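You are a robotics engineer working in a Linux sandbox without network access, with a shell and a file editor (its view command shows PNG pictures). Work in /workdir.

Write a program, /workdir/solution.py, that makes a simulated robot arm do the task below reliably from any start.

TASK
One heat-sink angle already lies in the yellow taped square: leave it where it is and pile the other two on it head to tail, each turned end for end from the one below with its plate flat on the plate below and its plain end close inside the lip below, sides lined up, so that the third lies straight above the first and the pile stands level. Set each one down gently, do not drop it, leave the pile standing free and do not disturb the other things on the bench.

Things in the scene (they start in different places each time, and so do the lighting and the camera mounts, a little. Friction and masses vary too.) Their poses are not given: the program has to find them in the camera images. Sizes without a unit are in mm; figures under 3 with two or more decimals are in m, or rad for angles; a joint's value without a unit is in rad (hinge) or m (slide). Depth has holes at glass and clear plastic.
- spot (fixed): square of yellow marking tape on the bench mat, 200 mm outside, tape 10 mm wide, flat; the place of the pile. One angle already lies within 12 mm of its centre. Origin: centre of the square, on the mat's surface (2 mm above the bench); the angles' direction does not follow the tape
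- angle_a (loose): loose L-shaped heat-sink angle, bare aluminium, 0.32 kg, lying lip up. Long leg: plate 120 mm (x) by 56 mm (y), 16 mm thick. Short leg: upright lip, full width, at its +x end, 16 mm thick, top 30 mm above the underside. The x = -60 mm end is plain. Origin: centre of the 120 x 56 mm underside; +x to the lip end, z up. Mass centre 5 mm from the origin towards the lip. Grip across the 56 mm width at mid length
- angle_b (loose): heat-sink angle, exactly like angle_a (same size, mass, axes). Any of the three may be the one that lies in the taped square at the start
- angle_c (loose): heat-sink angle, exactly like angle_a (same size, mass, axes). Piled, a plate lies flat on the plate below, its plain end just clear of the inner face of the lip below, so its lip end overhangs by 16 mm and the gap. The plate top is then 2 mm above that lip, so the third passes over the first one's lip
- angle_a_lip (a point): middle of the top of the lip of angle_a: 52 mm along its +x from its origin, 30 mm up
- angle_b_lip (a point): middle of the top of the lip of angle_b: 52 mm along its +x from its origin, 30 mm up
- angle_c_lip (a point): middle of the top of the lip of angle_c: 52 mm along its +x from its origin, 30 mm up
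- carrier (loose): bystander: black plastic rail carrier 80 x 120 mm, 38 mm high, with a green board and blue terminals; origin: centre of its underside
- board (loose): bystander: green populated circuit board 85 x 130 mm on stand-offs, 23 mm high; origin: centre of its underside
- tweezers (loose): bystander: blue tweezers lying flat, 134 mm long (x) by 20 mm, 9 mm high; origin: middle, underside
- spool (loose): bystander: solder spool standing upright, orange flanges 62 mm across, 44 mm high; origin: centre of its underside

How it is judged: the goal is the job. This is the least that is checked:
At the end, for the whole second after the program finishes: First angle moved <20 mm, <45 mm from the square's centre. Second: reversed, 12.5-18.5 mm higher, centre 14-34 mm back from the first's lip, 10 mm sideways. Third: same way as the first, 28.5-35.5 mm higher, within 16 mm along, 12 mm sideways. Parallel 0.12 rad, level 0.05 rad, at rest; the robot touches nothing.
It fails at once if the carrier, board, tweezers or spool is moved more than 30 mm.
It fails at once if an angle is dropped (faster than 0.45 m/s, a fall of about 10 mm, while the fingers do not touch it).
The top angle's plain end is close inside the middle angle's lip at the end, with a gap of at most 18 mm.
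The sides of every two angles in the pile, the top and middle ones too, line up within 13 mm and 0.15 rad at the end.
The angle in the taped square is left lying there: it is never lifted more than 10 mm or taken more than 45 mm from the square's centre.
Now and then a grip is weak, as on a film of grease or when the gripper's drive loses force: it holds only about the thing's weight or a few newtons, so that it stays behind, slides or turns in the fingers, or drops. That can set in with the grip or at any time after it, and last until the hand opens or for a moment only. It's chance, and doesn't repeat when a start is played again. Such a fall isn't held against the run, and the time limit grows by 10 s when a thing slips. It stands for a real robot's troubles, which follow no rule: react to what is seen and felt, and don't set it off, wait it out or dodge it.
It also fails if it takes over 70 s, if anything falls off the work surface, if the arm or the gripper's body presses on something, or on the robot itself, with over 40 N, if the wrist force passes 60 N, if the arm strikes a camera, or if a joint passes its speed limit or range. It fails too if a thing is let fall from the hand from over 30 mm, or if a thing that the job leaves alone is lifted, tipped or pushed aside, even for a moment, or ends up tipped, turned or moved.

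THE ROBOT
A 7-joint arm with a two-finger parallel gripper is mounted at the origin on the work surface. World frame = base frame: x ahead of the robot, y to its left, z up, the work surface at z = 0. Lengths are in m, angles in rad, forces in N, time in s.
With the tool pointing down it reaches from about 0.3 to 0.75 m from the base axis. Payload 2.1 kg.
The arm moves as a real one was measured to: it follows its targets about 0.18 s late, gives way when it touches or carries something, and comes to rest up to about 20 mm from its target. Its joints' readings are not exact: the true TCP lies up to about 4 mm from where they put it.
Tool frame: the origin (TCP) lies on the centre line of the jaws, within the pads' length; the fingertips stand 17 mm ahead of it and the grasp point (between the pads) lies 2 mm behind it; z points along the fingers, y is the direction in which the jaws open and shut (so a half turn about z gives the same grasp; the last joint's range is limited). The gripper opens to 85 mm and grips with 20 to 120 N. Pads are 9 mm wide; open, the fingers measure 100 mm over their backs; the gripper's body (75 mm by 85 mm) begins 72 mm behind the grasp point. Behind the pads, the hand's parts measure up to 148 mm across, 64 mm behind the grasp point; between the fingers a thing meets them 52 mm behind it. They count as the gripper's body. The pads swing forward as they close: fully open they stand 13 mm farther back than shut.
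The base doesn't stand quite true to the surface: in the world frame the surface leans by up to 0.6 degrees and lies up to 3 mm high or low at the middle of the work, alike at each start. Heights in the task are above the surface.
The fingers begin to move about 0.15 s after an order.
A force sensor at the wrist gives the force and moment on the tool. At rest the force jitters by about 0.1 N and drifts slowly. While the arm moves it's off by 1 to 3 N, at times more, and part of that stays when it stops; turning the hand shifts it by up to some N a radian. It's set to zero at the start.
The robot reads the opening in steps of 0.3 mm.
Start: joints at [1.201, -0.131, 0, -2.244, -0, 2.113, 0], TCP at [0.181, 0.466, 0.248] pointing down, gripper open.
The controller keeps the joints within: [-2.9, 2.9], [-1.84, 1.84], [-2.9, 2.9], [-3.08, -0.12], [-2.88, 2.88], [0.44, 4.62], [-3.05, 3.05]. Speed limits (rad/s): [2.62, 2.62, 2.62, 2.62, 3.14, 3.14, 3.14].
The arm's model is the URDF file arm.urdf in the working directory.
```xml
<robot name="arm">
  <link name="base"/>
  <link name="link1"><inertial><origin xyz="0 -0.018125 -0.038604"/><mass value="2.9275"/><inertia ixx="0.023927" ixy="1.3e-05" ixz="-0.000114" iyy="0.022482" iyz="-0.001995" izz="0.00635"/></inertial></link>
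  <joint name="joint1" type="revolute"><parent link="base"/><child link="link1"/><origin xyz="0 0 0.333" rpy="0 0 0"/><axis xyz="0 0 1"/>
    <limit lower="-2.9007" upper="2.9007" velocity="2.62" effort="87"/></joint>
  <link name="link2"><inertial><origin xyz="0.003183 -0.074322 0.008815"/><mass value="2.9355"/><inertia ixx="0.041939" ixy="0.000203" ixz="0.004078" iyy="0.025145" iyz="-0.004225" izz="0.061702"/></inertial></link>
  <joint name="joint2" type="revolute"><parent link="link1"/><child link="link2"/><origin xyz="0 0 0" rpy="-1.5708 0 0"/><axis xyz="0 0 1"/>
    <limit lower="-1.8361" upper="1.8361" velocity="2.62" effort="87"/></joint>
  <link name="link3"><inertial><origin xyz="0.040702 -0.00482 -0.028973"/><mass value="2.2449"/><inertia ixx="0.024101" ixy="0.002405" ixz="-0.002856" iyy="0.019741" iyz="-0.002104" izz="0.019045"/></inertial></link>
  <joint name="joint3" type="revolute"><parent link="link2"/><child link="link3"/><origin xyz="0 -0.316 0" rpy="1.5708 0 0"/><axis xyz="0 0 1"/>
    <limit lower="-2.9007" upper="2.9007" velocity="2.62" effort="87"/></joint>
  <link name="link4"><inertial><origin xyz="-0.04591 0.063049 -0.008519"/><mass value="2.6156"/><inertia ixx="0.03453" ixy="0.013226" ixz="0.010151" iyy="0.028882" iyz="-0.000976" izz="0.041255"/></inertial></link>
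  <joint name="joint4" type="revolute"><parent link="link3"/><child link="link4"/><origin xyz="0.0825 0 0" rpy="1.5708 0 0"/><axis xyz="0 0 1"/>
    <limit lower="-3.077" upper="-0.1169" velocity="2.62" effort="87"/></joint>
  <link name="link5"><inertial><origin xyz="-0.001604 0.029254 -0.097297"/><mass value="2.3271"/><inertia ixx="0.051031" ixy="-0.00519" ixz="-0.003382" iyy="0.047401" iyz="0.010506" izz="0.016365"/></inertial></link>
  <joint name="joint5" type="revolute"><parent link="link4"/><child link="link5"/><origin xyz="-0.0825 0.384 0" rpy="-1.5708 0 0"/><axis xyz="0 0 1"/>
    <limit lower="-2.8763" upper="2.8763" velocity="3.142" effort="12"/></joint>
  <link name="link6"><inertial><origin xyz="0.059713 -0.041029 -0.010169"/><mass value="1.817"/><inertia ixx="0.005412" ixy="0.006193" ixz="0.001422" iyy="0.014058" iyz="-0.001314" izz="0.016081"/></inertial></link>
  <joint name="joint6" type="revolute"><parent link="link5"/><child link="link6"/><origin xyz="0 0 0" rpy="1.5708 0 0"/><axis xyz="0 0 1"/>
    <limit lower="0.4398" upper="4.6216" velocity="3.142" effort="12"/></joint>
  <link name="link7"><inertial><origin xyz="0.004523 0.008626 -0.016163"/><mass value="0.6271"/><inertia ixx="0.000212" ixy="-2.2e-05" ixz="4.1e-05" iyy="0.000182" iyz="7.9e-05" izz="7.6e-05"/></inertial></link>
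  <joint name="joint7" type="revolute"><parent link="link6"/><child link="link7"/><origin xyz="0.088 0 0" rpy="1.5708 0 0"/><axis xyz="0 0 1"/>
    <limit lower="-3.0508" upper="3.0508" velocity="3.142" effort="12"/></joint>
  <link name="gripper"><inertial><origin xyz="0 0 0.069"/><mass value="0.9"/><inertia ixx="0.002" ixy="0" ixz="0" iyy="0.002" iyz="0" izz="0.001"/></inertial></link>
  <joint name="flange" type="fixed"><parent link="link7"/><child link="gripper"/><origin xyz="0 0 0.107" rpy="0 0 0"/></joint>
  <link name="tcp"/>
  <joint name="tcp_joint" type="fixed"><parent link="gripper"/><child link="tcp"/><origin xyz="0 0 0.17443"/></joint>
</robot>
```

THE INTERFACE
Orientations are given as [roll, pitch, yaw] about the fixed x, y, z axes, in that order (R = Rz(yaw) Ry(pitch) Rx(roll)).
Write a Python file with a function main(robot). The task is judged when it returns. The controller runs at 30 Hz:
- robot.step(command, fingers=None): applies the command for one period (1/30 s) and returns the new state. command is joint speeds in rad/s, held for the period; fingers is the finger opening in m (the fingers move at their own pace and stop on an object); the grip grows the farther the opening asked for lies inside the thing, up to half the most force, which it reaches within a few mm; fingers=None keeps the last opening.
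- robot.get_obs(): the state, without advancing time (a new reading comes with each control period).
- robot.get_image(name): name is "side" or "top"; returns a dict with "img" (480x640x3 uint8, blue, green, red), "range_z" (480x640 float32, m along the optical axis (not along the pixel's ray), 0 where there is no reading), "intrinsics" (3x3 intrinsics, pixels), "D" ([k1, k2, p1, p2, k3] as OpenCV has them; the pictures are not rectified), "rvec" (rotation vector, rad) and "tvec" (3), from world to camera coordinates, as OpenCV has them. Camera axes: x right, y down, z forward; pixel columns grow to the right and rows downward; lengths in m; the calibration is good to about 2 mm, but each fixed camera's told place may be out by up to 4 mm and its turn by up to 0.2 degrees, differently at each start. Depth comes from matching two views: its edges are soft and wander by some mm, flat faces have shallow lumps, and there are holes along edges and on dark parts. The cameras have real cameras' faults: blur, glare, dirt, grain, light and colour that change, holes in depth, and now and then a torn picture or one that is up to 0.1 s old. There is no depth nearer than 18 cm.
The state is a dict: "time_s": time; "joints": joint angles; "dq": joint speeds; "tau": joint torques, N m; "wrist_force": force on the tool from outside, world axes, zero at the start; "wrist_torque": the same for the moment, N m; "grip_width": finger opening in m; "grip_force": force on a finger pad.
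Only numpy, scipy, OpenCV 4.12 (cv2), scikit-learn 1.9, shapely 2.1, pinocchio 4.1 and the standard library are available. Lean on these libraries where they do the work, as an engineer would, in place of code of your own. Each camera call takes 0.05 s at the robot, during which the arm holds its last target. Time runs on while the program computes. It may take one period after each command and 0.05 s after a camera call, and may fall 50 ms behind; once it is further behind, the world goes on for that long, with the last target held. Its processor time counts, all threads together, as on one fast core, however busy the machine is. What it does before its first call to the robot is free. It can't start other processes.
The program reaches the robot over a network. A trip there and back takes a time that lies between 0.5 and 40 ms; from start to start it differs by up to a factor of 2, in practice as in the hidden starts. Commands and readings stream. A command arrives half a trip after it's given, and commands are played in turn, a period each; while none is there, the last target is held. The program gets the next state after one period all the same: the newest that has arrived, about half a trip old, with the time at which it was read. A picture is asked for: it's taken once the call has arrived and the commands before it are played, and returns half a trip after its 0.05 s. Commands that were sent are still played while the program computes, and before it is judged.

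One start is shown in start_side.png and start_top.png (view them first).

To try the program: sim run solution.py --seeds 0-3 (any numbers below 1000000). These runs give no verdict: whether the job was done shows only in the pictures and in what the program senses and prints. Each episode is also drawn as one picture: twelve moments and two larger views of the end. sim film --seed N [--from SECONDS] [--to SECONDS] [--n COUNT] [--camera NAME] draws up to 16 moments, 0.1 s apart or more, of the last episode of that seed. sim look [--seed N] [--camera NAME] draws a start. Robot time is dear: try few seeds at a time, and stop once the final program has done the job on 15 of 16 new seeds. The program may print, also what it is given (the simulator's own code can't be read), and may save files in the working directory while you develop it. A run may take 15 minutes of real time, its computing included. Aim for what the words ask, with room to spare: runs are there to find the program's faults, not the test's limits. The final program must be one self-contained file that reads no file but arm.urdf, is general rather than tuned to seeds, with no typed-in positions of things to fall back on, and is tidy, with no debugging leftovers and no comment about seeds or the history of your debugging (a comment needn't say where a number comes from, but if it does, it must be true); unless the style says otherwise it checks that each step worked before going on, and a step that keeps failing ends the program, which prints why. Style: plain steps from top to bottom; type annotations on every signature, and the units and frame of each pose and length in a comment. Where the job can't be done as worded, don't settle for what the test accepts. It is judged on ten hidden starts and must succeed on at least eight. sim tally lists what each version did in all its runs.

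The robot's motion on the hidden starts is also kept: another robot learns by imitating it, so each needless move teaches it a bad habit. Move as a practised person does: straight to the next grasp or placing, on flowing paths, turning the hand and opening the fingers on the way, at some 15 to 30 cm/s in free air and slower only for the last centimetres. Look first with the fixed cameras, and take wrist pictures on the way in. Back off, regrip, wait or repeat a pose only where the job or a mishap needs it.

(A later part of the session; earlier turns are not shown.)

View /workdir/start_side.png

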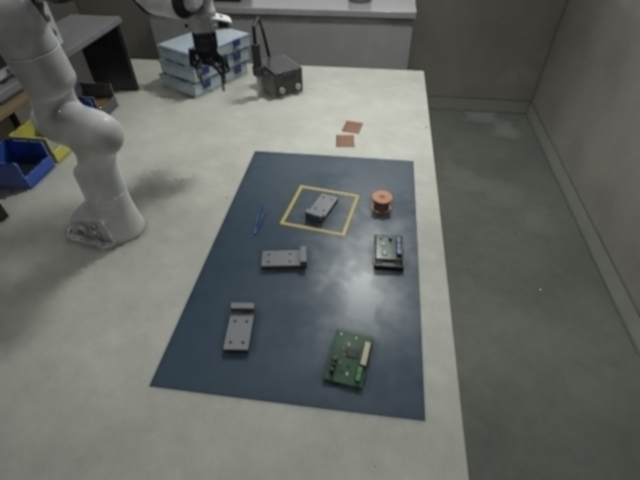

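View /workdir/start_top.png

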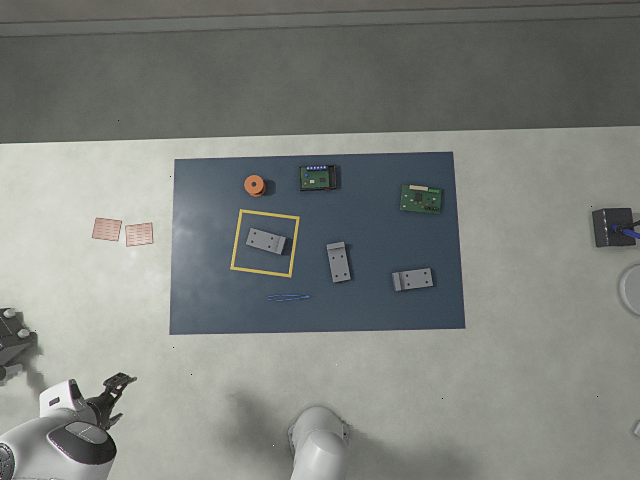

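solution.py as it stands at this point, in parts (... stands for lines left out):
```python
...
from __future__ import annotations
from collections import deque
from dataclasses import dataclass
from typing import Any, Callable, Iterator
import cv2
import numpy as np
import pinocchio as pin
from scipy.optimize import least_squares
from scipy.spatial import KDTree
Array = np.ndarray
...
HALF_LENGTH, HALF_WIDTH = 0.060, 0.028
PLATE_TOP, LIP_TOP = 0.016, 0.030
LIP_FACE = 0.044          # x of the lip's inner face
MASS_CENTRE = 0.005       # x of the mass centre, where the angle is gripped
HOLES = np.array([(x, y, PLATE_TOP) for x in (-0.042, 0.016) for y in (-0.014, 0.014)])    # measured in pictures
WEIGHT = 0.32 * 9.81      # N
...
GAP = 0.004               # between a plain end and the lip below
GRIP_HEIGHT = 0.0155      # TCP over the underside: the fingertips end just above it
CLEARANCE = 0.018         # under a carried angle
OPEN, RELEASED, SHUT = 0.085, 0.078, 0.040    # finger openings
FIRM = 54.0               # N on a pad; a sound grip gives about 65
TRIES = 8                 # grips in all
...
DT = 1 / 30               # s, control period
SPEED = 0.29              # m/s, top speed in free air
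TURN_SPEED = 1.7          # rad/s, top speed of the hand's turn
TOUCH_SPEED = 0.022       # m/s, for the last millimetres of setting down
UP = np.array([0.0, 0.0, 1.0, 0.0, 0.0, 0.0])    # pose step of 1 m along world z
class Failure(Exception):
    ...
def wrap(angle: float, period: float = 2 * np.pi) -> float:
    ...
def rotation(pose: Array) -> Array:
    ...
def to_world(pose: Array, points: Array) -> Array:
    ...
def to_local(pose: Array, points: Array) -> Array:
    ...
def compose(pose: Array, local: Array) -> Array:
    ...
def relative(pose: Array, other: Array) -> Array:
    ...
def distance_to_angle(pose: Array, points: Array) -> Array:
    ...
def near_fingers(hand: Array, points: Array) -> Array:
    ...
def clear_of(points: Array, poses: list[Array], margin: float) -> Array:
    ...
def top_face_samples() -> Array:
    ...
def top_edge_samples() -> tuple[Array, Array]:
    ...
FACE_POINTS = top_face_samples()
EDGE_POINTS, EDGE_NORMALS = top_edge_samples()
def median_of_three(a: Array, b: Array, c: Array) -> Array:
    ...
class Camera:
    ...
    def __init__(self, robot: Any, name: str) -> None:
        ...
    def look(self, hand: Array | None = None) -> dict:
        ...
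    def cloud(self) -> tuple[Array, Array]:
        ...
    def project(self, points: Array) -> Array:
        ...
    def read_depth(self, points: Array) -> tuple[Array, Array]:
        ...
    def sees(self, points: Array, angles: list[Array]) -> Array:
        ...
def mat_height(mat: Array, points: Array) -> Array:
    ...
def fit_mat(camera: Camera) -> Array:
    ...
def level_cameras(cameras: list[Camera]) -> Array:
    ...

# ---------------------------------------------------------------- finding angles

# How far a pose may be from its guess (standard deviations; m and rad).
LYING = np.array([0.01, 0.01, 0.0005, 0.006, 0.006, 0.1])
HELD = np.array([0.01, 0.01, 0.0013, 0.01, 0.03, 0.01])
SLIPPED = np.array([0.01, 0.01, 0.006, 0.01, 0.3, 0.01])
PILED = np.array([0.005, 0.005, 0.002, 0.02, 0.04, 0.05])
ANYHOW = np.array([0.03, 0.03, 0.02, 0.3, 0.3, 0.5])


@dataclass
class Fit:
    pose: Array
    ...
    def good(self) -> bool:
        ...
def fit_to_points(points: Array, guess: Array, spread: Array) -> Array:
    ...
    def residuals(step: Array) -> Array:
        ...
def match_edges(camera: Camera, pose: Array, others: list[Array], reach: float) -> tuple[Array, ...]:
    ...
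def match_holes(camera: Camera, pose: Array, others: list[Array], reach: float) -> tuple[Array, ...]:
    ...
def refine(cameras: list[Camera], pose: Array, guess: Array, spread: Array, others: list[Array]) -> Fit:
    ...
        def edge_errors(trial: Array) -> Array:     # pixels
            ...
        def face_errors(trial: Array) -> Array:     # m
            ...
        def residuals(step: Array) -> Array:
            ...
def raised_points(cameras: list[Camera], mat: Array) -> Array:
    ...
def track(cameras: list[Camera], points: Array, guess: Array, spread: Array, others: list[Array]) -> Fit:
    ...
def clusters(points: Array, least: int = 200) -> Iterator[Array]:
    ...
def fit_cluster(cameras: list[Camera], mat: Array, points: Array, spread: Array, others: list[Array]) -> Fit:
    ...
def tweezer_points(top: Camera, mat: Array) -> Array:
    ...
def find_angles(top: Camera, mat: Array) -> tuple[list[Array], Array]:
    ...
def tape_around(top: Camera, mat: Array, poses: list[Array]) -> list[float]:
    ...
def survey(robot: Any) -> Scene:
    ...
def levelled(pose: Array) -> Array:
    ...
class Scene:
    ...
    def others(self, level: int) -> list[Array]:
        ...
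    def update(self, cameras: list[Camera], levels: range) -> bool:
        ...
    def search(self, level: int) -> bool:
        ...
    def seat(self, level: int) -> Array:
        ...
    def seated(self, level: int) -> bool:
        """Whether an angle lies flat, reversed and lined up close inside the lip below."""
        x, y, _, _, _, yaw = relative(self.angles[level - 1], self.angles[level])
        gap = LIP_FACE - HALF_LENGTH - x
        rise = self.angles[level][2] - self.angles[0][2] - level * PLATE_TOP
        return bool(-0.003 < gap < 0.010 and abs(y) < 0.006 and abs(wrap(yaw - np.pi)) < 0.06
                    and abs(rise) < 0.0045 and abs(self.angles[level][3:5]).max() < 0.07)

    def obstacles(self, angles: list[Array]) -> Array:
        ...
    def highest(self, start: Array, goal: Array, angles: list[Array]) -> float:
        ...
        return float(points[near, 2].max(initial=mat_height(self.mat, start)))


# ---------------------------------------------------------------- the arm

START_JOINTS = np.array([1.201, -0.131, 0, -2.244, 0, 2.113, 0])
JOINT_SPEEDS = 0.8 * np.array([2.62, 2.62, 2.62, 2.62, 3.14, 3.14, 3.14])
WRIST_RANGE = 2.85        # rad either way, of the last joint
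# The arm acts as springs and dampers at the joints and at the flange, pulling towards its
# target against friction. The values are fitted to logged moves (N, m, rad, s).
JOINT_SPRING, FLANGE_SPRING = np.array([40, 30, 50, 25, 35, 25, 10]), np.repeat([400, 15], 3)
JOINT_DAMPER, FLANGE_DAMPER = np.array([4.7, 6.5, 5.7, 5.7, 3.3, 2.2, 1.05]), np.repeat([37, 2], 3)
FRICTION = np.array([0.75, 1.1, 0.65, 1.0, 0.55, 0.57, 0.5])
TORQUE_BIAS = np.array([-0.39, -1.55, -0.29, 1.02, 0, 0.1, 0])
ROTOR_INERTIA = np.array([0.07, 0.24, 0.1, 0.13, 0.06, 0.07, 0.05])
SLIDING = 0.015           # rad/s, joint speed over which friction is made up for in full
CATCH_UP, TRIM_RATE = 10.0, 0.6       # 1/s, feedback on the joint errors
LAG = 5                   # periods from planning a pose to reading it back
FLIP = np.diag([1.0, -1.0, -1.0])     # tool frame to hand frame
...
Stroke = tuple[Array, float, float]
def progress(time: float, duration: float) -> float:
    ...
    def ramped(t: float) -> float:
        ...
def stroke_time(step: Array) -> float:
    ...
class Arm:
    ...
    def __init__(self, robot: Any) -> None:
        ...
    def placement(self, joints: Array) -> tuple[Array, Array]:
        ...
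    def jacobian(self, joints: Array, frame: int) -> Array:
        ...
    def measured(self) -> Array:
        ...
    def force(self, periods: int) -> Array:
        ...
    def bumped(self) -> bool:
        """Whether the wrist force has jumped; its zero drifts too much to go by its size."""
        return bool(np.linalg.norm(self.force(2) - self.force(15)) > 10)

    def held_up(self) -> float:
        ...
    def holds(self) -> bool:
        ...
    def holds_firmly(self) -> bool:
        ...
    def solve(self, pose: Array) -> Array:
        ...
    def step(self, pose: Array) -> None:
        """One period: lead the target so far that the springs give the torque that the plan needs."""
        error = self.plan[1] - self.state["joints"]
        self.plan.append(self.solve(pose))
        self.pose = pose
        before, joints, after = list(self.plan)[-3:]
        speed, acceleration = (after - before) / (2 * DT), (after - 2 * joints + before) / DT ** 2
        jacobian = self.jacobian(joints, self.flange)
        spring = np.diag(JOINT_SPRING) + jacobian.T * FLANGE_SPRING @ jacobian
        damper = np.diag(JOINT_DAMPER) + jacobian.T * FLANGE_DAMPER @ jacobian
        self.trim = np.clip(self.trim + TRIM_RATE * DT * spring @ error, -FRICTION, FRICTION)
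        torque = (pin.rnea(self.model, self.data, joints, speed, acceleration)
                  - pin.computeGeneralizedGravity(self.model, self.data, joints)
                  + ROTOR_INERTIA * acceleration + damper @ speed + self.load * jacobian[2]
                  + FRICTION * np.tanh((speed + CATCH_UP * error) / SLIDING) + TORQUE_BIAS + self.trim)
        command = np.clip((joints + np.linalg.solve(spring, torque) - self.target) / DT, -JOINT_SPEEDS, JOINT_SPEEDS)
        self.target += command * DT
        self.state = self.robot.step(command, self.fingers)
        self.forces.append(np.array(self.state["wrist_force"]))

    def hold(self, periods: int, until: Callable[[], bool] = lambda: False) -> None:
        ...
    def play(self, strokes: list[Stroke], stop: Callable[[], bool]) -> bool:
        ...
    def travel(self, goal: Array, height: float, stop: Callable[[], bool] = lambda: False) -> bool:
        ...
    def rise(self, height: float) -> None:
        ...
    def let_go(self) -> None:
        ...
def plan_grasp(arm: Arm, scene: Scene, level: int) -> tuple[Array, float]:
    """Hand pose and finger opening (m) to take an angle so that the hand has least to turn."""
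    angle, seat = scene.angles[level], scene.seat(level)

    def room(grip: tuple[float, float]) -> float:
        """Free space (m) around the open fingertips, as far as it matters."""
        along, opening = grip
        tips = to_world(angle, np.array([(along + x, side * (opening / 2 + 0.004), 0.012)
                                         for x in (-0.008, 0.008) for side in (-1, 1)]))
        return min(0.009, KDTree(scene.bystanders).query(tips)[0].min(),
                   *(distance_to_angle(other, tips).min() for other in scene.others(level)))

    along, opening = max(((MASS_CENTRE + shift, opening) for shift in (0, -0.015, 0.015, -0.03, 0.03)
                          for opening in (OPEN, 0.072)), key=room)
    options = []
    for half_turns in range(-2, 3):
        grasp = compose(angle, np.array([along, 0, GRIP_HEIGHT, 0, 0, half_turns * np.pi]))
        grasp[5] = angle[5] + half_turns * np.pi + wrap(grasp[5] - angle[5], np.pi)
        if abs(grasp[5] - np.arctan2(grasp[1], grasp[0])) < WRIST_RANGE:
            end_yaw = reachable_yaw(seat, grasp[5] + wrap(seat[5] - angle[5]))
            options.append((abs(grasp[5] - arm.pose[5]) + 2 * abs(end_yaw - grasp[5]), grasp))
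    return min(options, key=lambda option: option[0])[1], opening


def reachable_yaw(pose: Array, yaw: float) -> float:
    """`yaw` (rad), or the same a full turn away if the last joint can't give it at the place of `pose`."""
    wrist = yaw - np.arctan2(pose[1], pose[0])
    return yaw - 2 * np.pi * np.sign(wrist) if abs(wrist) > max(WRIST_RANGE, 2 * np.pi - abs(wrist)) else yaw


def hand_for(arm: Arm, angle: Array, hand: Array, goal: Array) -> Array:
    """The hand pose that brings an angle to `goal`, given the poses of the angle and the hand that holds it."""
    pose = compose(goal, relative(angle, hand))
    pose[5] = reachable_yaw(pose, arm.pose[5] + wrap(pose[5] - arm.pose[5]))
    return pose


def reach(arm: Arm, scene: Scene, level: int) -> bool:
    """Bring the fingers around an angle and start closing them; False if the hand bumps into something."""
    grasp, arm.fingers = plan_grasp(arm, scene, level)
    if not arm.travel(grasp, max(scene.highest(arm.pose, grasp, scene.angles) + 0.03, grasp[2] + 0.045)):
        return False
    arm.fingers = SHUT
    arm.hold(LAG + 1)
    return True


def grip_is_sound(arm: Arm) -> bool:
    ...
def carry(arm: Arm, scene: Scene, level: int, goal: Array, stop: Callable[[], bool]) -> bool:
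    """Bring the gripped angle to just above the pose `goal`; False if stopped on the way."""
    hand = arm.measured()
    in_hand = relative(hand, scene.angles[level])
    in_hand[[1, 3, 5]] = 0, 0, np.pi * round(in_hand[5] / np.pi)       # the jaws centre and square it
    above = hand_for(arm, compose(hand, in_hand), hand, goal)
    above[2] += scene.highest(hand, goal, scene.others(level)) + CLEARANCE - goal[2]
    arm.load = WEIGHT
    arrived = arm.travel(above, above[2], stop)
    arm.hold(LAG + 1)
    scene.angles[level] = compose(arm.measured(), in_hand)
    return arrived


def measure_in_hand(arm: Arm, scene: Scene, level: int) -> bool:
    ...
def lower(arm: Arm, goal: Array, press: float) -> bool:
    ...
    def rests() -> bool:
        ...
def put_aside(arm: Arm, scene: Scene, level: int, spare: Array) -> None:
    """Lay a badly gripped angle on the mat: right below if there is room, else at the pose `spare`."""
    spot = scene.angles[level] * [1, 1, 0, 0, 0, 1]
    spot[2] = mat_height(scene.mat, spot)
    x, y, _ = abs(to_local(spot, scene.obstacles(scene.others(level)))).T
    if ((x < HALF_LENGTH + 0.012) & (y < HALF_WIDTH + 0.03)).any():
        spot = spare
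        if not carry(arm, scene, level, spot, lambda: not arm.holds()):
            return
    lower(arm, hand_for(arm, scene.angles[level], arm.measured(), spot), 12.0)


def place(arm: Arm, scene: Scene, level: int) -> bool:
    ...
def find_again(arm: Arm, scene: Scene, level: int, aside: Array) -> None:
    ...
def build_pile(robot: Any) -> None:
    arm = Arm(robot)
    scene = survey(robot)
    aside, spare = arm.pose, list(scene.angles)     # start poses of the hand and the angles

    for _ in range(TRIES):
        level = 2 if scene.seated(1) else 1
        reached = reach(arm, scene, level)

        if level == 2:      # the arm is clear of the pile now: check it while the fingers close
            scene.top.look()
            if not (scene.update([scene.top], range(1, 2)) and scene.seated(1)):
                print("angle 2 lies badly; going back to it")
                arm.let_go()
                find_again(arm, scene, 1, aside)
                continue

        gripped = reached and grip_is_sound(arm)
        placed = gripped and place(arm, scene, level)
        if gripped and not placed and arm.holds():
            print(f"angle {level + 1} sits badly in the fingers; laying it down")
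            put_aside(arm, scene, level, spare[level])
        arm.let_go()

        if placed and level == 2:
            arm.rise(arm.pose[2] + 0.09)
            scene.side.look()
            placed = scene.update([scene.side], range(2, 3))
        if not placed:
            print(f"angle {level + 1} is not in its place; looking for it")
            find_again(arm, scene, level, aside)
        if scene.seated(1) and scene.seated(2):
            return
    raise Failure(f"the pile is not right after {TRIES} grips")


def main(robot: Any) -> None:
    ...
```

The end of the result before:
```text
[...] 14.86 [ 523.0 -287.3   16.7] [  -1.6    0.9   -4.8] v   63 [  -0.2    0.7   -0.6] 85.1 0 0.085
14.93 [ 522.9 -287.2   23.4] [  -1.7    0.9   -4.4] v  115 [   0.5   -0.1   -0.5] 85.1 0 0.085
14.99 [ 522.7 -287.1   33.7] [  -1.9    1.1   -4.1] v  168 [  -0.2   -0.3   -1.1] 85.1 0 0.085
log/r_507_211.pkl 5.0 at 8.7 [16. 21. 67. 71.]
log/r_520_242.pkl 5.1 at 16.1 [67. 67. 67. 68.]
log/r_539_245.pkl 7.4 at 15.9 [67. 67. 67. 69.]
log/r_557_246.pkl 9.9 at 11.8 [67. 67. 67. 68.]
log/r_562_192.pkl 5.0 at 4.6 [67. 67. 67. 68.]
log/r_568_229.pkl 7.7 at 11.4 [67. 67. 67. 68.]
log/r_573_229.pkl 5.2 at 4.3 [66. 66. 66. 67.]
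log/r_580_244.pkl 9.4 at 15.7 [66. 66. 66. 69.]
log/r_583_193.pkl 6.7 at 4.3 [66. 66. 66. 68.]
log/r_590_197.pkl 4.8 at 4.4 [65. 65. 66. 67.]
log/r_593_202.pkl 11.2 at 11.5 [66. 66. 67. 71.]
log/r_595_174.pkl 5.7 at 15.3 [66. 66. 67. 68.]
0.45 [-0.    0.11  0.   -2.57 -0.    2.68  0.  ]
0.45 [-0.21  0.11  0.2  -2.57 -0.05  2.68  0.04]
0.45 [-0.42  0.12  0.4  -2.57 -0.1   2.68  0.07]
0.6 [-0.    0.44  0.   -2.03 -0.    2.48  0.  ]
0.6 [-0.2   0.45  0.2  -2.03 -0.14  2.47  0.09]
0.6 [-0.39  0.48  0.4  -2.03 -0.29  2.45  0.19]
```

```bash
cd /workdir; python - <<'E'
s=open('solution.py').read()
def rep(a,b):
    global s
    assert s.count(a)==1,(s.count(a),a)
    s=s.replace(a,b)
def between(a,b,new):
    global s
    i,j=s.index(a),s.index(b);s=s[:i]+new+s[j:]
rep("WRIST_RANGE = 2.85 ","WRIST_RANGE = 2.9  ")
rep('''        return bool(np.linalg.norm(self.force(2) - self.force(15)) > 10)''','''        forces = np.array(self.forces)
        return bool(np.linalg.norm(np.median(forces[-3:], axis=0) - np.median(forces, axis=0)) > 12)''')
rep("spring @ error, -FRICTION, FRICTION)","spring @ error, -FRICTION / 2, FRICTION / 2)")
between('    options = []\n    for half_turns','def reach(','''    options = []
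    for flip in (0, np.pi):
        in_angle = np.array([along, 0, GRIP_HEIGHT, 0, 0, flip])
        grasp, end = unwound(compose(angle, in_angle)), unwound(compose(seat, in_angle))
        # At the end of the wrist's range the grasp may be a little askew: the jaws square the angle.
        askew = wrist(grasp) - np.clip(wrist(grasp), -WRIST_RANGE, WRIST_RANGE)
        grasp[5] -= askew
        turning = abs(grasp[5] - arm.pose[5]) + 2 * abs(end[5] - grasp[5])
        options.append(((abs(wrist(end)) > WRIST_RANGE, abs(askew), turning), grasp))
    return min(options, key=lambda option: option[0])[1], opening


def wrist(hand: Array) -> float:
    """How far (rad) the last joint is turned from its middle at a hand pose."""
    return wrap(hand[5] - np.arctan2(hand[1], hand[0]))


def unwound(hand: Array) -> Array:
    """The same hand pose, with the one yaw that the last joint can reach."""
    return np.r_[hand[:5], np.arctan2(hand[1], hand[0]) + wrist(hand)]


def hand_for(angle: Array, hand: Array, goal: Array) -> Array:
    """The hand pose that brings an angle to `goal`, given the poses of the angle and the hand that holds it."""
    return unwound(compose(goal, relative(angle, hand)))


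''')
s=s.replace("hand_for(arm, ","hand_for(")
rep('''        spot = spare
''','''        spot = min((spare, compose(spare, np.array([0, 0, 0, 0, 0, np.pi]))),
                   key=lambda pose: abs(wrist(hand_for(scene.angles[level], arm.measured(), pose))))
''')
rep("-0.003 < gap < 0.010","-0.003 < gap < 0.011")
rep("0.002, 0.02, 0.04, 0.05])","0.002, 0.012, 0.04, 0.05])")
rep("placed = scene.update([scene.side], range(2, 3))","placed = scene.update([scene.side], range(2, 3)) and scene.seated(2)")
open('solution.py','w').write(s)
E
cat > inject.py <<'E'

_carry0=carry;_inj={'done':False}
def carry(arm,scene,level,goal,stop):
    rng=np.random.default_rng(int(scene.bystanders.sum()*1e3)%100000)
    lv=rng.integers(1,3);dist=rng.uniform(*DIST)
    if _inj['done'] or level!=lv: return _carry0(arm,scene,level,goal,stop)
    _inj['done']=True;st=arm.robot.step;n=[0]
    def step(u,f):
        if n[0] or np.linalg.norm(arm.pose[:2]-goal[:2])<dist:
            n[0]+=1
            if n[0]==1:print('INJECT level',level,'dist %.3f'%dist)
            if n[0]<=TICKS:f=WIDTH
        return st(u,f)
    class R:
        def __getattr__(s,k):return step if k=='step' else getattr(rob,k)
    rob=arm.robot;arm.robot=R()
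    return _carry0(arm,scene,level,goal,stop)
E
(cat solution.py; echo "DIST=(.02,.16);TICKS=6;WIDTH=.062"; cat inject.py dbg_tail.py) > dbg.py; rm log/r_*; sim run dbg.py --seeds 6,16-22 | grep -v drawn
```

```text
seed 6: ran (41.61 s, 0.97 s of it while the program computed)
  peaks (forces smoothed over 0.04 s; joint_speed as a share of its limit): {'wrist_N': 27.33, 'joint_speed': 0.42}
  printed:
     0.60 survey [562.0 192.3 -0.5 199.3] [585.7 -72.6 1.4 1394.1] [452.5 -242.0 2.6 -1321.4]
     4.10 reach 1 True err [-0.4 -0.3 -0.0] grip 80.2 0
     4.77 carry 1 False err [0.9 -0.5 1.9] grip 55.6 7
    angle 2 sits badly in the fingers; laying it down
     6.13 lower True [-0.2 2.6 -2.7 9.8 0.5 -0.0]
    angle 2 is not in its place; looking for it
     7.99    cluster 863 [587.9 -73.1 1.8 13.4 -1.5 1399.4] 1.00 0.98 0.98
     8.07    track ['top', 'side'] [-0.1 0.1 0.1 1.3 -0.9 5.5] 1.00 0.99 0.83
     8.07    track ['top', 'side'] [-0.4 -0.4 0.5 1.5 -11.7 -4.4] 1.00 0.98 0.98
     9.34 reach 1 True err [-0.7 -0.1 0.0] grip 80.2 0
    11.81 carry 1 True err [0.0 0.5 -0.1] grip 52.8 67
    11.99    track ['side'] [1.5 -0.9 -1.4 -5.6 4.8 0.5] 0.56 0.89 0.87
    13.22 lower True [-0.1 0.7 -0.6 0.1 -0.9 2.0]
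    16.52 reach 2 True err [-0.8 -0.5 0.7] grip 80.2 0
    16.71    track ['top'] [-0.2 -0.4 0.1 0.8 10.4 7.7] 1.00 0.98 1.00
    INJECT level 2 dist 0.127
    19.24 carry 2 False err [2.0 1.5 5.8] grip 40.1 0
    angle 3 is not in its place; looking for it
    20.82    cluster 884 [541.2 125.8 -0.5 22.2 3.7 63.1] 1.00 0.96 0.96
    20.82    track ['top', 'side'] [0.6 -0.6 0.0 0.4 -0.1 -1.5] 0.06 0.92 0.55
    20.89    track ['top', 'side'] [-0.5 -1.5 -1.8 0.3 -18.7 -6.1] 1.00 0.99 0.91
    21.82 reach 2 False err [1.9 0.5 21.9] grip 72.1 7
    22.01    track ['top'] [-0.0 0.3 -0.0 -0.0 0.3 2.2] 0.06 0.80 1.00
    angle 3 is not in its place; looking for it
    23.79    cluster 547 [541.4 126.2 -1.0 15.2 -2.5 57.6] 1.00 0.99 0.92
    23.79    track ['top', 'side'] [0.8 -3.2 -0.0 0.5 -0.0 29.4] 0.06 0.92 0.35
    23.79    track ['top', 'side'] [-3.5 -0.5 -0.2 -2.1 1.7 20.3] 0.95 0.95 0.81
    24.74 reach 2 False err [1.5 0.2 24.4] grip 72.1 7
    24.93    track ['top'] [-0.0 1.4 -0.0 -0.1 1.3 10.6] 0.05 0.80 0.75
    angle 3 is not in its place; looking for it
    26.68    cluster 539 [541.2 125.9 -0.6 18.8 -0.5 61.8] 1.00 0.99 0.95
    26.76    track ['top', 'side'] [3.6 0.2 0.0 0.6 -0.1 20.0] 0.06 0.92 0.50
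    26.76    track ['top', 'side'] [-2.8 -0.7 -0.1 -5.9 7.2 32.2] 0.97 0.94 0.78
    28.18 reach 1 True err [-0.6 0.4 -0.2] grip 80.2 0
    29.18 carry 1 True err [-0.5 0.7 -1.9] grip 53.1 64
    29.36    track ['side'] [-0.3 -2.2 0.3 0.4 -3.5 -0.8] 0.56 0.95 0.90
    30.59 lower True [-0.5 0.5 -1.8 -0.1 0.7 -1.2]
    32.16 reach 2 False err [2.8 -0.5 19.4] grip 72.1 9
    32.34    track ['top'] [0.0 -0.0 0.0 0.0 0.6 4.9] 0.03 0.80 1.00
    angle 3 is not in its place; looking for it
    34.06    cluster 570 [541.6 126.3 -0.8 17.6 3.9 66.5] 1.00 0.99 0.96
    34.13    track ['top', 'side'] [5.2 1.8 0.0 -0.1 -0.0 31.0] 0.06 0.92 0.65
    34.13    track ['top', 'side'] [-2.5 0.5 -1.4 -0.9 -5.4 32.7] 0.99 0.97 0.95
    35.03 reach 2 False err [2.6 0.1 24.5] grip 72.1 7
    35.21    track ['top'] [-0.0 0.0 -0.0 -0.0 1.0 8.0] 0.05 0.80 1.00
    angle 3 is not in its place; looking for it
    37.01    cluster 542 [541.7 126.1 -1.0 13.5 -5.3 65.3] 1.00 0.99 0.93
    37.01    track ['top', 'side'] [6.4 1.0 -0.0 -0.1 0.3 39.2] 0.06 0.92 0.60
    37.07    track ['top', 'side'] [-4.3 -0.0 -0.0 -1.1 2.7 23.3] 0.99 0.95 0.91
    stopped: the pile is not right after 8 grips
    37.07 END
    40.21    track ['top'] [-0.2 -0.4 0.0 1.3 -2.4 -7.9] 1.00 0.99 0.95
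    RESULT gap1 -2.8 y -0.3 yaw 56 | gap2 -39.8 y 59.6 yaw -204 | 3on1 [-33.6 -61.1 -0.6 1.3 -2.4 -147.5]
seed 16: ran (42.16 s, 0.46 s of it while the program computed)
  peaks (forces smoothed over 0.04 s; joint_speed as a share of its limit): {'wrist_N': 10.05, 'joint_speed': 0.66}
  printed:
     0.57 survey [557.2 187.1 -2.6 1738.1] [513.5 -36.4 -0.7 338.3] [465.2 -266.6 0.9 -1434.6]
     3.83 reach 1 True err [0.1 -0.4 0.5] grip 80.2 0
     6.20 carry 1 True err [-0.4 0.3 -0.7] grip 52.8 66
     6.38    track ['side'] [9.3 -4.1 0.1 -0.4 7.4 6.4] 0.83 0.85 0.89
     7.47 lower True [-0.2 -0.0 1.7 -0.2 -0.0 -1.1]
    10.81 reach 2 True err [-0.6 -0.6 0.7] grip 80.2 0
    10.98    track ['top'] [-1.3 0.5 0.5 1.8 -5.3 3.5] 1.00 0.98 1.00
    11.48 carry 2 False err [1.1 -1.3 2.2] grip 55.6 7
    angle 3 sits badly in the fingers; laying it down
    12.75 lower True [1.6 1.8 -2.0 7.3 -4.9 0.4]
    angle 3 is not in its place; looking for it
    14.62    cluster 1023 [466.4 -266.3 0.4 -18.5 -4.9 -1427.4] 1.00 0.97 0.75
    14.62    track ['top', 'side'] [1.4 -1.0 0.0 -0.3 0.1 16.1] 0.06 0.68 0.75
    14.69    track ['top', 'side'] [0.3 -0.4 0.4 -2.1 -8.0 3.0] 1.00 0.95 0.97
    15.96 reach 2 True err [-0.9 -0.2 0.2] grip 80.2 0
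    16.13    track ['top'] [0.1 0.3 -0.4 1.5 -10.2 -2.1] 1.00 0.98 1.00
    INJECT level 2 dist 0.143
    18.90 carry 2 False err [1.4 -4.1 6.4] grip 53.7 43
    angle 3 sits badly in the fingers; laying it down
    21.30 carry 2 True err [-0.5 0.0 1.6] grip 53.7 41
    22.17 lower False [1.9 1.8 28.5 8.6 -3.6 -4.7]
    angle 3 is not in its place; looking for it
    23.88    cluster 936 [458.2 -219.7 -0.2 -44.0 -11.1 -1428.6] 0.99 0.96 0.87
    23.95    track ['top', 'side'] [9.3 -8.0 -0.0 -0.1 0.4 69.4] 0.06 0.95 0.62
    23.95    track ['top', 'side'] [4.6 6.4 1.8 2.5 -46.4 34.2] 1.00 0.82 0.71
    26.58 reach 1 True err [-0.3 0.3 -0.3] grip 80.2 0
    27.55 carry 1 True err [-0.3 -0.1 -2.3] grip 52.8 67
    27.73    track ['side'] [-11.7 -4.2 -0.4 -0.8 1.5 0.0] 0.82 0.87 0.90
    28.80 lower True [-0.2 -0.6 1.8 -0.9 0.1 -1.6]
    31.93 reach 2 True err [-0.5 -0.6 0.9] grip 80.2 0
    32.11    track ['top'] [-4.0 0.7 0.3 2.9 8.1 -4.4] 1.00 0.98 1.00
    35.17 carry 2 True err [-0.0 0.2 -0.2] grip 52.8 67
    35.35    track ['side'] [-3.0 4.8 0.0 1.5 -19.3 0.5] 0.93 0.96 0.90
    36.55 lower True [-0.2 -0.6 0.7 -0.5 -0.2 2.1]
    37.92    track ['side'] [-0.3 -1.5 0.3 0.8 22.6 -5.6] 1.00 0.98 0.93
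    the pile stands
    37.92 END
    40.81    track ['top'] [-0.0 -0.6 -0.3 0.2 10.2 -7.5] 1.00 0.99 1.00
    RESULT gap1 0.0 y -0.7 yaw -4 | gap2 2.6 y 1.7 yaw -11 | 3on1 [2.6 -2.4 32.1 0.2 10.2 -15.3]
seed 17: ran (40.38 s, 0.65 s of it while the program computed)
  peaks (forces smoothed over 0.04 s; joint_speed as a share of its limit): {'wrist_N': 9.82, 'joint_speed': 0.69}
  printed:
     0.55 survey [577.0 173.8 -0.3 -1494.9] [588.4 -77.3 1.3 -325.2] [457.0 -237.6 2.4 1585.5]
     4.08 reach 1 True err [-0.1 -0.3 0.0] grip 80.2 0
     6.58 carry 1 True err [-0.3 0.1 -0.6] grip 52.8 67
     6.76    track ['side'] [-7.1 5.7 -0.8 -0.1 -24.3 1.9] 0.94 0.89 0.72
     8.03 lower True [0.2 -0.2 -1.3 -0.3 -0.1 2.3]
    11.39 reach 2 True err [-1.0 -0.2 0.7] grip 80.2 0
    11.57    track ['top'] [15.1 -0.5 -0.2 -1.4 10.6 5.4] 1.00 0.99 1.00
    angle 2 lies badly; going back to it
    13.43    cluster 1183 [574.9 209.5 15.8 -7.7 2.8 1652.9] 1.00 0.98 1.00
    13.43    track ['top', 'side'] [-0.5 0.8 0.4 0.1 -1.7 -15.8] 0.16 0.75 0.89
    13.51    track ['top', 'side'] [-1.4 3.5 -0.2 0.1 5.5 9.9] 1.00 0.97 0.98
    16.21 reach 1 True err [0.2 0.7 -0.2] grip 80.2 0
    16.91 carry 1 False err [0.8 0.9 2.0] grip 55.3 9
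    angle 2 sits badly in the fingers; laying it down
    17.48 carry 1 False err [1.7 1.4 4.1] grip 40.1 0
    angle 2 is not in its place; looking for it
    19.09    cluster 830 [566.6 208.4 15.6 6.1 3.5 1684.1] 1.00 0.95 0.99
    19.17    track ['top', 'side'] [-0.5 -4.3 0.3 -0.7 -1.5 77.0] 0.17 0.71 0.82
    19.23    track ['top', 'side'] [-0.2 -0.1 -0.0 6.2 5.7 0.4] 1.00 1.00 0.98
    20.43 reach 1 True err [-0.2 -0.6 -0.4] grip 80.2 0
    21.52 carry 1 True err [-0.3 -0.6 -0.5] grip 52.8 67
    21.70    track ['side'] [2.2 4.9 -0.6 -2.3 -2.8 8.6] 0.93 0.96 0.94
    22.93 lower True [0.4 0.0 -1.1 -0.7 -0.2 -1.3]
    26.27 reach 2 True err [-0.9 -0.2 0.7] grip 80.2 0
    26.44    track ['top'] [-1.7 0.1 -0.6 -1.6 -4.1 37.9] 1.00 0.98 0.98
    INJECT level 2 dist 0.046
    29.38 carry 2 False err [1.9 0.6 4.4] grip 40.1 0
    angle 3 is not in its place; looking for it
    30.89    cluster 525 [557.5 167.8 29.1 -42.5 52.4 -1554.9] 0.83 0.84 0.67
    30.97    track ['top', 'side'] [1.5 -0.3 -0.0 -0.0 0.3 14.0] 0.02 0.78 1.00
    30.97    track ['top', 'side'] [2.3 1.0 0.5 1.5 10.3 -25.6] 0.29 0.90 0.79
    32.10 reach 2 True err [-0.2 -1.1 -0.6] grip 80.2 0
    32.27    track ['top'] [1.0 0.3 0.2 0.0 -1.4 -10.9] 0.02 0.80 0.80
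    33.24 carry 2 True err [-0.3 1.2 -0.4] grip 52.8 66
    33.42    track ['side'] [-4.9 -4.7 0.7 2.4 25.0 -3.0] 0.75 0.75 0.64
    33.42    track ['side'] [-4.9 -4.6 1.1 3.2 16.3 -2.3] 0.75 0.77 0.67
    34.62 lower True [-0.2 0.4 0.5 0.3 -0.2 -1.4]
    35.99    track ['side'] [-3.6 0.3 -0.2 1.2 -9.4 1.5] 0.94 0.95 0.79
    the pile stands
    35.99 END
    38.97    track ['top'] [0.5 -0.3 -0.1 0.3 3.7 7.8] 1.00 0.99 0.96
    RESULT gap1 2.3 y -0.1 yaw 38 | gap2 -0.1 y 0.2 yaw -10 | 3on1 [-2.4 0.2 31.6 0.3 3.7 28.2]
seed 18: ran (26.17 s, 0.42 s of it while the program computed)
  peaks (forces smoothed over 0.04 s; joint_speed as a share of its limit): {'wrist_N': 10.06, 'joint_speed': 0.71}
  printed:
     0.56 survey [547.6 226.2 0.0 -1402.5] [562.7 -70.2 1.1 -337.5] [549.9 -244.8 2.1 1415.8]
     4.03 reach 1 True err [-0.0 -0.4 0.2] grip 80.2 0
     6.59 carry 1 True err [-0.2 0.1 -0.5] grip 52.6 65
     6.78    track ['side'] [3.8 2.6 0.2 -1.1 4.2 4.1] 1.00 0.96 0.97
     7.91 lower True [0.5 0.0 1.9 -0.6 -0.2 0.5]
    11.38 reach 2 True err [-0.8 -0.4 0.2] grip 80.2 0
    11.55    track ['top'] [3.0 -0.4 -0.0 -1.1 -6.0 13.6] 1.00 0.99 1.00
    INJECT level 2 dist 0.116
    14.32 carry 2 False err [1.9 0.9 5.9] grip 40.1 0
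    angle 3 is not in its place; looking for it
    15.88    cluster 1196 [537.7 96.8 0.6 -3.6 11.4 -901.5] 1.00 0.95 0.98
    15.88    track ['top', 'side'] [-0.1 -0.8 0.1 -0.3 0.1 4.3] 0.06 0.92 1.00
    15.94    track ['top', 'side'] [0.4 0.4 0.2 1.1 12.4 -10.3] 1.00 0.95 0.98
    17.48 reach 2 True err [-0.1 -0.3 0.1] grip 80.2 0
    17.66    track ['top'] [-0.0 -0.2 -0.9 -0.9 -9.0 5.4] 1.00 0.99 0.93
    19.32 carry 2 True err [-0.4 0.3 -0.9] grip 52.8 67
    19.51    track ['side'] [1.3 -2.7 0.4 1.5 -3.0 2.1] 0.94 0.83 0.88
    19.51    track ['side'] [1.4 -2.6 0.6 2.0 -5.7 2.6] 0.94 0.85 0.84
    20.69 lower True [0.4 0.3 0.7 -0.8 -0.2 -1.4]
    22.07    track ['side'] [2.4 1.0 1.5 -0.1 -10.1 -3.3] 0.94 0.93 0.93
    the pile stands
    22.07 END
    24.82    track ['top'] [-2.3 0.3 -1.8 0.5 2.6 5.5] 1.00 0.99 1.00
    RESULT gap1 7.4 y 0.2 yaw 9 | gap2 6.1 y -1.1 yaw -2 | 3on1 [-1.3 1.5 31.7 0.5 2.6 6.5]
seed 19: ran (25.24 s, 0.29 s of it while the program computed)
  peaks (forces smoothed over 0.04 s; joint_speed as a share of its limit): {'wrist_N': 9.55, 'joint_speed': 0.7}
  printed:
     0.49 survey [541.1 247.3 -0.6 1382.0] [546.8 -24.5 1.1 89.5] [498.1 -265.9 2.6 -1607.7]
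     3.79 reach 1 True err [0.0 -0.4 0.3] grip 80.2 0
    INJECT level 1 dist 0.076
     6.12 carry 1 False err [1.5 1.2 5.1] grip 40.1 0
    angle 2 is not in its place; looking for it
     7.73    cluster 1081 [527.1 179.1 13.3 47.6 226.3 -1572.1] 1.00 0.95 0.92
     7.80    track ['top', 'side'] [0.2 -0.2 -0.0 -0.2 -0.7 -16.1] 0.28 0.90 0.96
     7.80    track ['top', 'side'] [-0.1 -0.3 0.4 -3.7 5.9 -6.0] 1.00 0.98 0.99
     9.07 reach 1 True err [-0.3 -0.9 -0.1] grip 80.2 0
    10.43 carry 1 True err [-0.6 1.0 -0.6] grip 52.8 65
    10.61    track ['side'] [2.8 -0.3 -0.0 3.2 -4.6 1.2] 0.69 0.83 0.81
    10.61    track ['side'] [2.8 -0.3 -0.1 3.0 -5.5 1.1] 0.69 0.83 0.81
    11.74 lower True [0.8 -0.3 0.5 -0.9 -0.6 -0.4]
    15.24 reach 2 True err [-0.5 -0.5 0.4] grip 80.2 0
    15.42    track ['top'] [-0.4 -0.7 -0.1 -0.1 -16.7 -6.6] 1.00 0.99 1.00
    18.45 carry 2 True err [0.1 0.4 -0.3] grip 52.8 67
    18.62    track ['side'] [2.7 1.2 0.1 2.2 -6.1 4.4] 0.88 0.97 0.89
    19.82 lower True [1.0 -0.1 0.8 -0.9 -0.6 0.7]
    21.20    track ['side'] [2.5 -0.5 0.2 2.4 19.6 8.5] 1.00 0.98 0.93
    the pile stands
    21.20 END
    23.88    track ['top'] [-0.3 0.3 -0.9 1.7 4.7 -8.2] 1.00 0.99 1.00
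    RESULT gap1 3.6 y 0.7 yaw -7 | gap2 5.7 y 0.4 yaw 4 | 3on1 [2.1 0.1 31.3 1.7 4.7 -3.0]
seed 20: ran (25.22 s, 0.3 s of it while the program computed)
  peaks (forces smoothed over 0.04 s; joint_speed as a share of its limit): {'wrist_N': 9.54, 'joint_speed': 0.37}
  printed:
     0.54 survey [526.9 192.1 -2.7 212.3] [586.4 -55.6 -0.2 1924.7] [483.5 -307.2 1.7 -1730.9]
     3.98 reach 1 True err [-0.2 -0.4 0.1] grip 80.2 0
     6.17 carry 1 True err [-0.2 0.4 -0.4] grip 52.8 67
     6.35    track ['side'] [3.1 -0.5 -1.3 -6.5 -9.4 2.3] 0.56 0.91 0.94
     7.55 lower True [-0.3 0.6 -0.7 0.1 -0.7 -0.1]
    11.05 reach 2 True err [-0.9 -0.3 0.1] grip 80.2 0
    11.22    track ['top'] [-0.2 1.6 -0.2 -2.2 -4.5 0.4] 1.00 0.99 1.00
    INJECT level 2 dist 0.151
    13.89 carry 2 False err [2.2 1.5 6.1] grip 40.1 0
    angle 3 is not in its place; looking for it
    15.42    cluster 716 [517.8 109.8 -2.1 30.3 13.0 -66.8] 1.00 0.93 0.98
    15.47    track ['top', 'side'] [0.7 -0.7 -0.0 0.2 0.4 5.7] 0.06 0.83 0.59
    15.47    track ['top', 'side'] [0.4 0.5 0.9 -5.0 -14.6 12.7] 1.00 0.96 0.91
    16.74 reach 2 True err [-0.4 -0.3 0.1] grip 67.2 0
    16.93    track ['top'] [-0.3 -0.7 -0.2 0.2 3.2 -18.1] 0.51 0.89 1.00
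    18.39 carry 2 True err [-0.2 0.5 -0.8] grip 52.8 66
    18.57    track ['side'] [0.4 -2.2 -1.6 4.2 6.4 4.0] 0.56 0.96 1.00
    19.71 lower True [0.3 -0.4 0.6 -0.1 0.5 1.4]
    21.09    track ['side'] [0.5 0.9 -0.7 -4.2 21.7 37.7] 1.00 0.95 0.96
    the pile stands
    21.09 END
    23.88    track ['top'] [0.2 -0.5 0.2 0.9 9.3 -18.3] 1.00 0.99 1.00
    RESULT gap1 3.9 y -1.4 yaw -5 | gap2 4.6 y -1.2 yaw 22 | 3on1 [0.7 -0.3 31.4 0.9 9.3 17.0]
seed 21: ran (25.24 s, 0.34 s of it while the program computed)
  peaks (forces smoothed over 0.04 s; joint_speed as a share of its limit): {'wrist_N': 8.18, 'joint_speed': 0.69}
  printed:
     0.58 survey [582.9 222.6 -1.0 137.3] [616.3 -38.7 0.5 -1450.3] [559.6 -294.7 1.4 1095.3]
     4.08 reach 1 True err [-0.5 -0.2 -0.1] grip 80.2 0
    INJECT level 1 dist 0.045
     6.28 carry 1 False err [3.1 1.5 5.0] grip 40.1 0
    angle 2 is not in its place; looking for it
     7.97    cluster 679 [554.2 212.4 15.6 -12.1 1.9 -3041.8] 1.00 0.96 0.98
     7.97    track ['top', 'side'] [-1.0 -1.5 -0.1 -0.2 0.5 1.4] 0.06 0.92 0.93
     8.03    track ['top', 'side'] [0.5 0.3 0.8 3.9 4.6 -2.1] 1.00 1.00 1.00
     9.22 reach 1 True err [-0.4 0.3 -0.2] grip 80.2 0
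    10.26 carry 1 True err [0.3 -0.4 -0.1] grip 52.8 67
    10.44    track ['side'] [-1.3 -0.4 0.9 -4.2 14.0 -2.6] 0.56 0.99 1.00
    11.57 lower True [-0.1 -0.4 1.1 0.1 -0.3 -1.9]
    15.11 reach 2 True err [-1.0 -0.1 -0.1] grip 80.2 0
    15.29    track ['top'] [-0.1 -0.9 -0.1 -0.6 14.8 3.3] 1.00 0.98 1.00
    18.26 carry 2 True err [0.5 0.7 0.1] grip 52.8 67
    18.44    track ['side'] [-5.0 1.0 0.5 4.6 19.7 0.2] 0.54 0.99 0.94
    19.64 lower True [0.8 1.0 0.5 0.5 -2.3 -1.4]
    21.02    track ['side'] [2.0 0.4 1.5 9.0 7.0 6.0] 1.00 0.96 0.91
    the pile stands
    21.02 END
    23.94    track ['top'] [0.1 1.2 -1.0 -0.7 -8.2 3.2] 1.00 0.99 1.00
    RESULT gap1 3.9 y 0.9 yaw 3 | gap2 5.9 y -1.1 yaw 8 | 3on1 [2.1 2.1 32.5 -0.7 -8.2 10.9]
seed 22: ran (20.33 s, 0.42 s of it while the program computed)
  peaks (forces smoothed over 0.04 s; joint_speed as a share of its limit): {'wrist_N': 9.99, 'joint_speed': 0.6}
  printed:
     0.53 survey [533.7 185.1 -0.1 -1889.6] [513.6 -47.2 1.4 1882.4] [499.8 -287.6 3.0 204.3]
     3.79 reach 1 True err [-0.4 -0.3 0.2] grip 80.2 0
    INJECT level 1 dist 0.035
     5.86 carry 1 False err [3.4 2.2 4.6] grip 42.3 0
    angle 2 is not in its place; looking for it
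     7.53    cluster 779 [538.5 211.3 16.4 11.6 0.0 1203.7] 1.00 0.95 0.98
     7.53    track ['top', 'side'] [0.1 -2.1 0.0 -0.9 0.5 23.4] 0.06 0.95 0.76
     7.63    track ['top', 'side'] [0.6 0.1 -0.5 5.6 1.9 7.5] 1.00 1.00 0.98
    10.47 reach 2 True err [-0.6 -0.4 0.1] grip 80.2 0
    10.63    track ['top'] [-0.0 -0.3 -0.4 -2.3 11.8 -1.1] 1.00 0.99 1.00
    13.47 carry 2 True err [-0.2 0.4 -0.3] grip 52.8 67
    13.63    track ['side'] [6.0 -5.1 1.1 -2.5 -1.1 -2.9] 0.62 0.89 0.82
    14.80 lower True [-0.3 0.6 0.8 0.5 0.6 -3.1]
    16.18    track ['side'] [0.3 1.9 0.4 -6.1 -5.4 -4.3] 0.94 0.96 0.89
    the pile stands
    16.18 END
    18.98    track ['top'] [-0.7 0.4 0.0 3.2 -4.9 0.8] 1.00 0.99 0.96
    RESULT gap1 10.4 y -3.4 yaw -49 | gap2 5.6 y -4.6 yaw 21 | 3on1 [-4.6 0.1 32.5 3.2 -4.9 -28.2]
8 run
```

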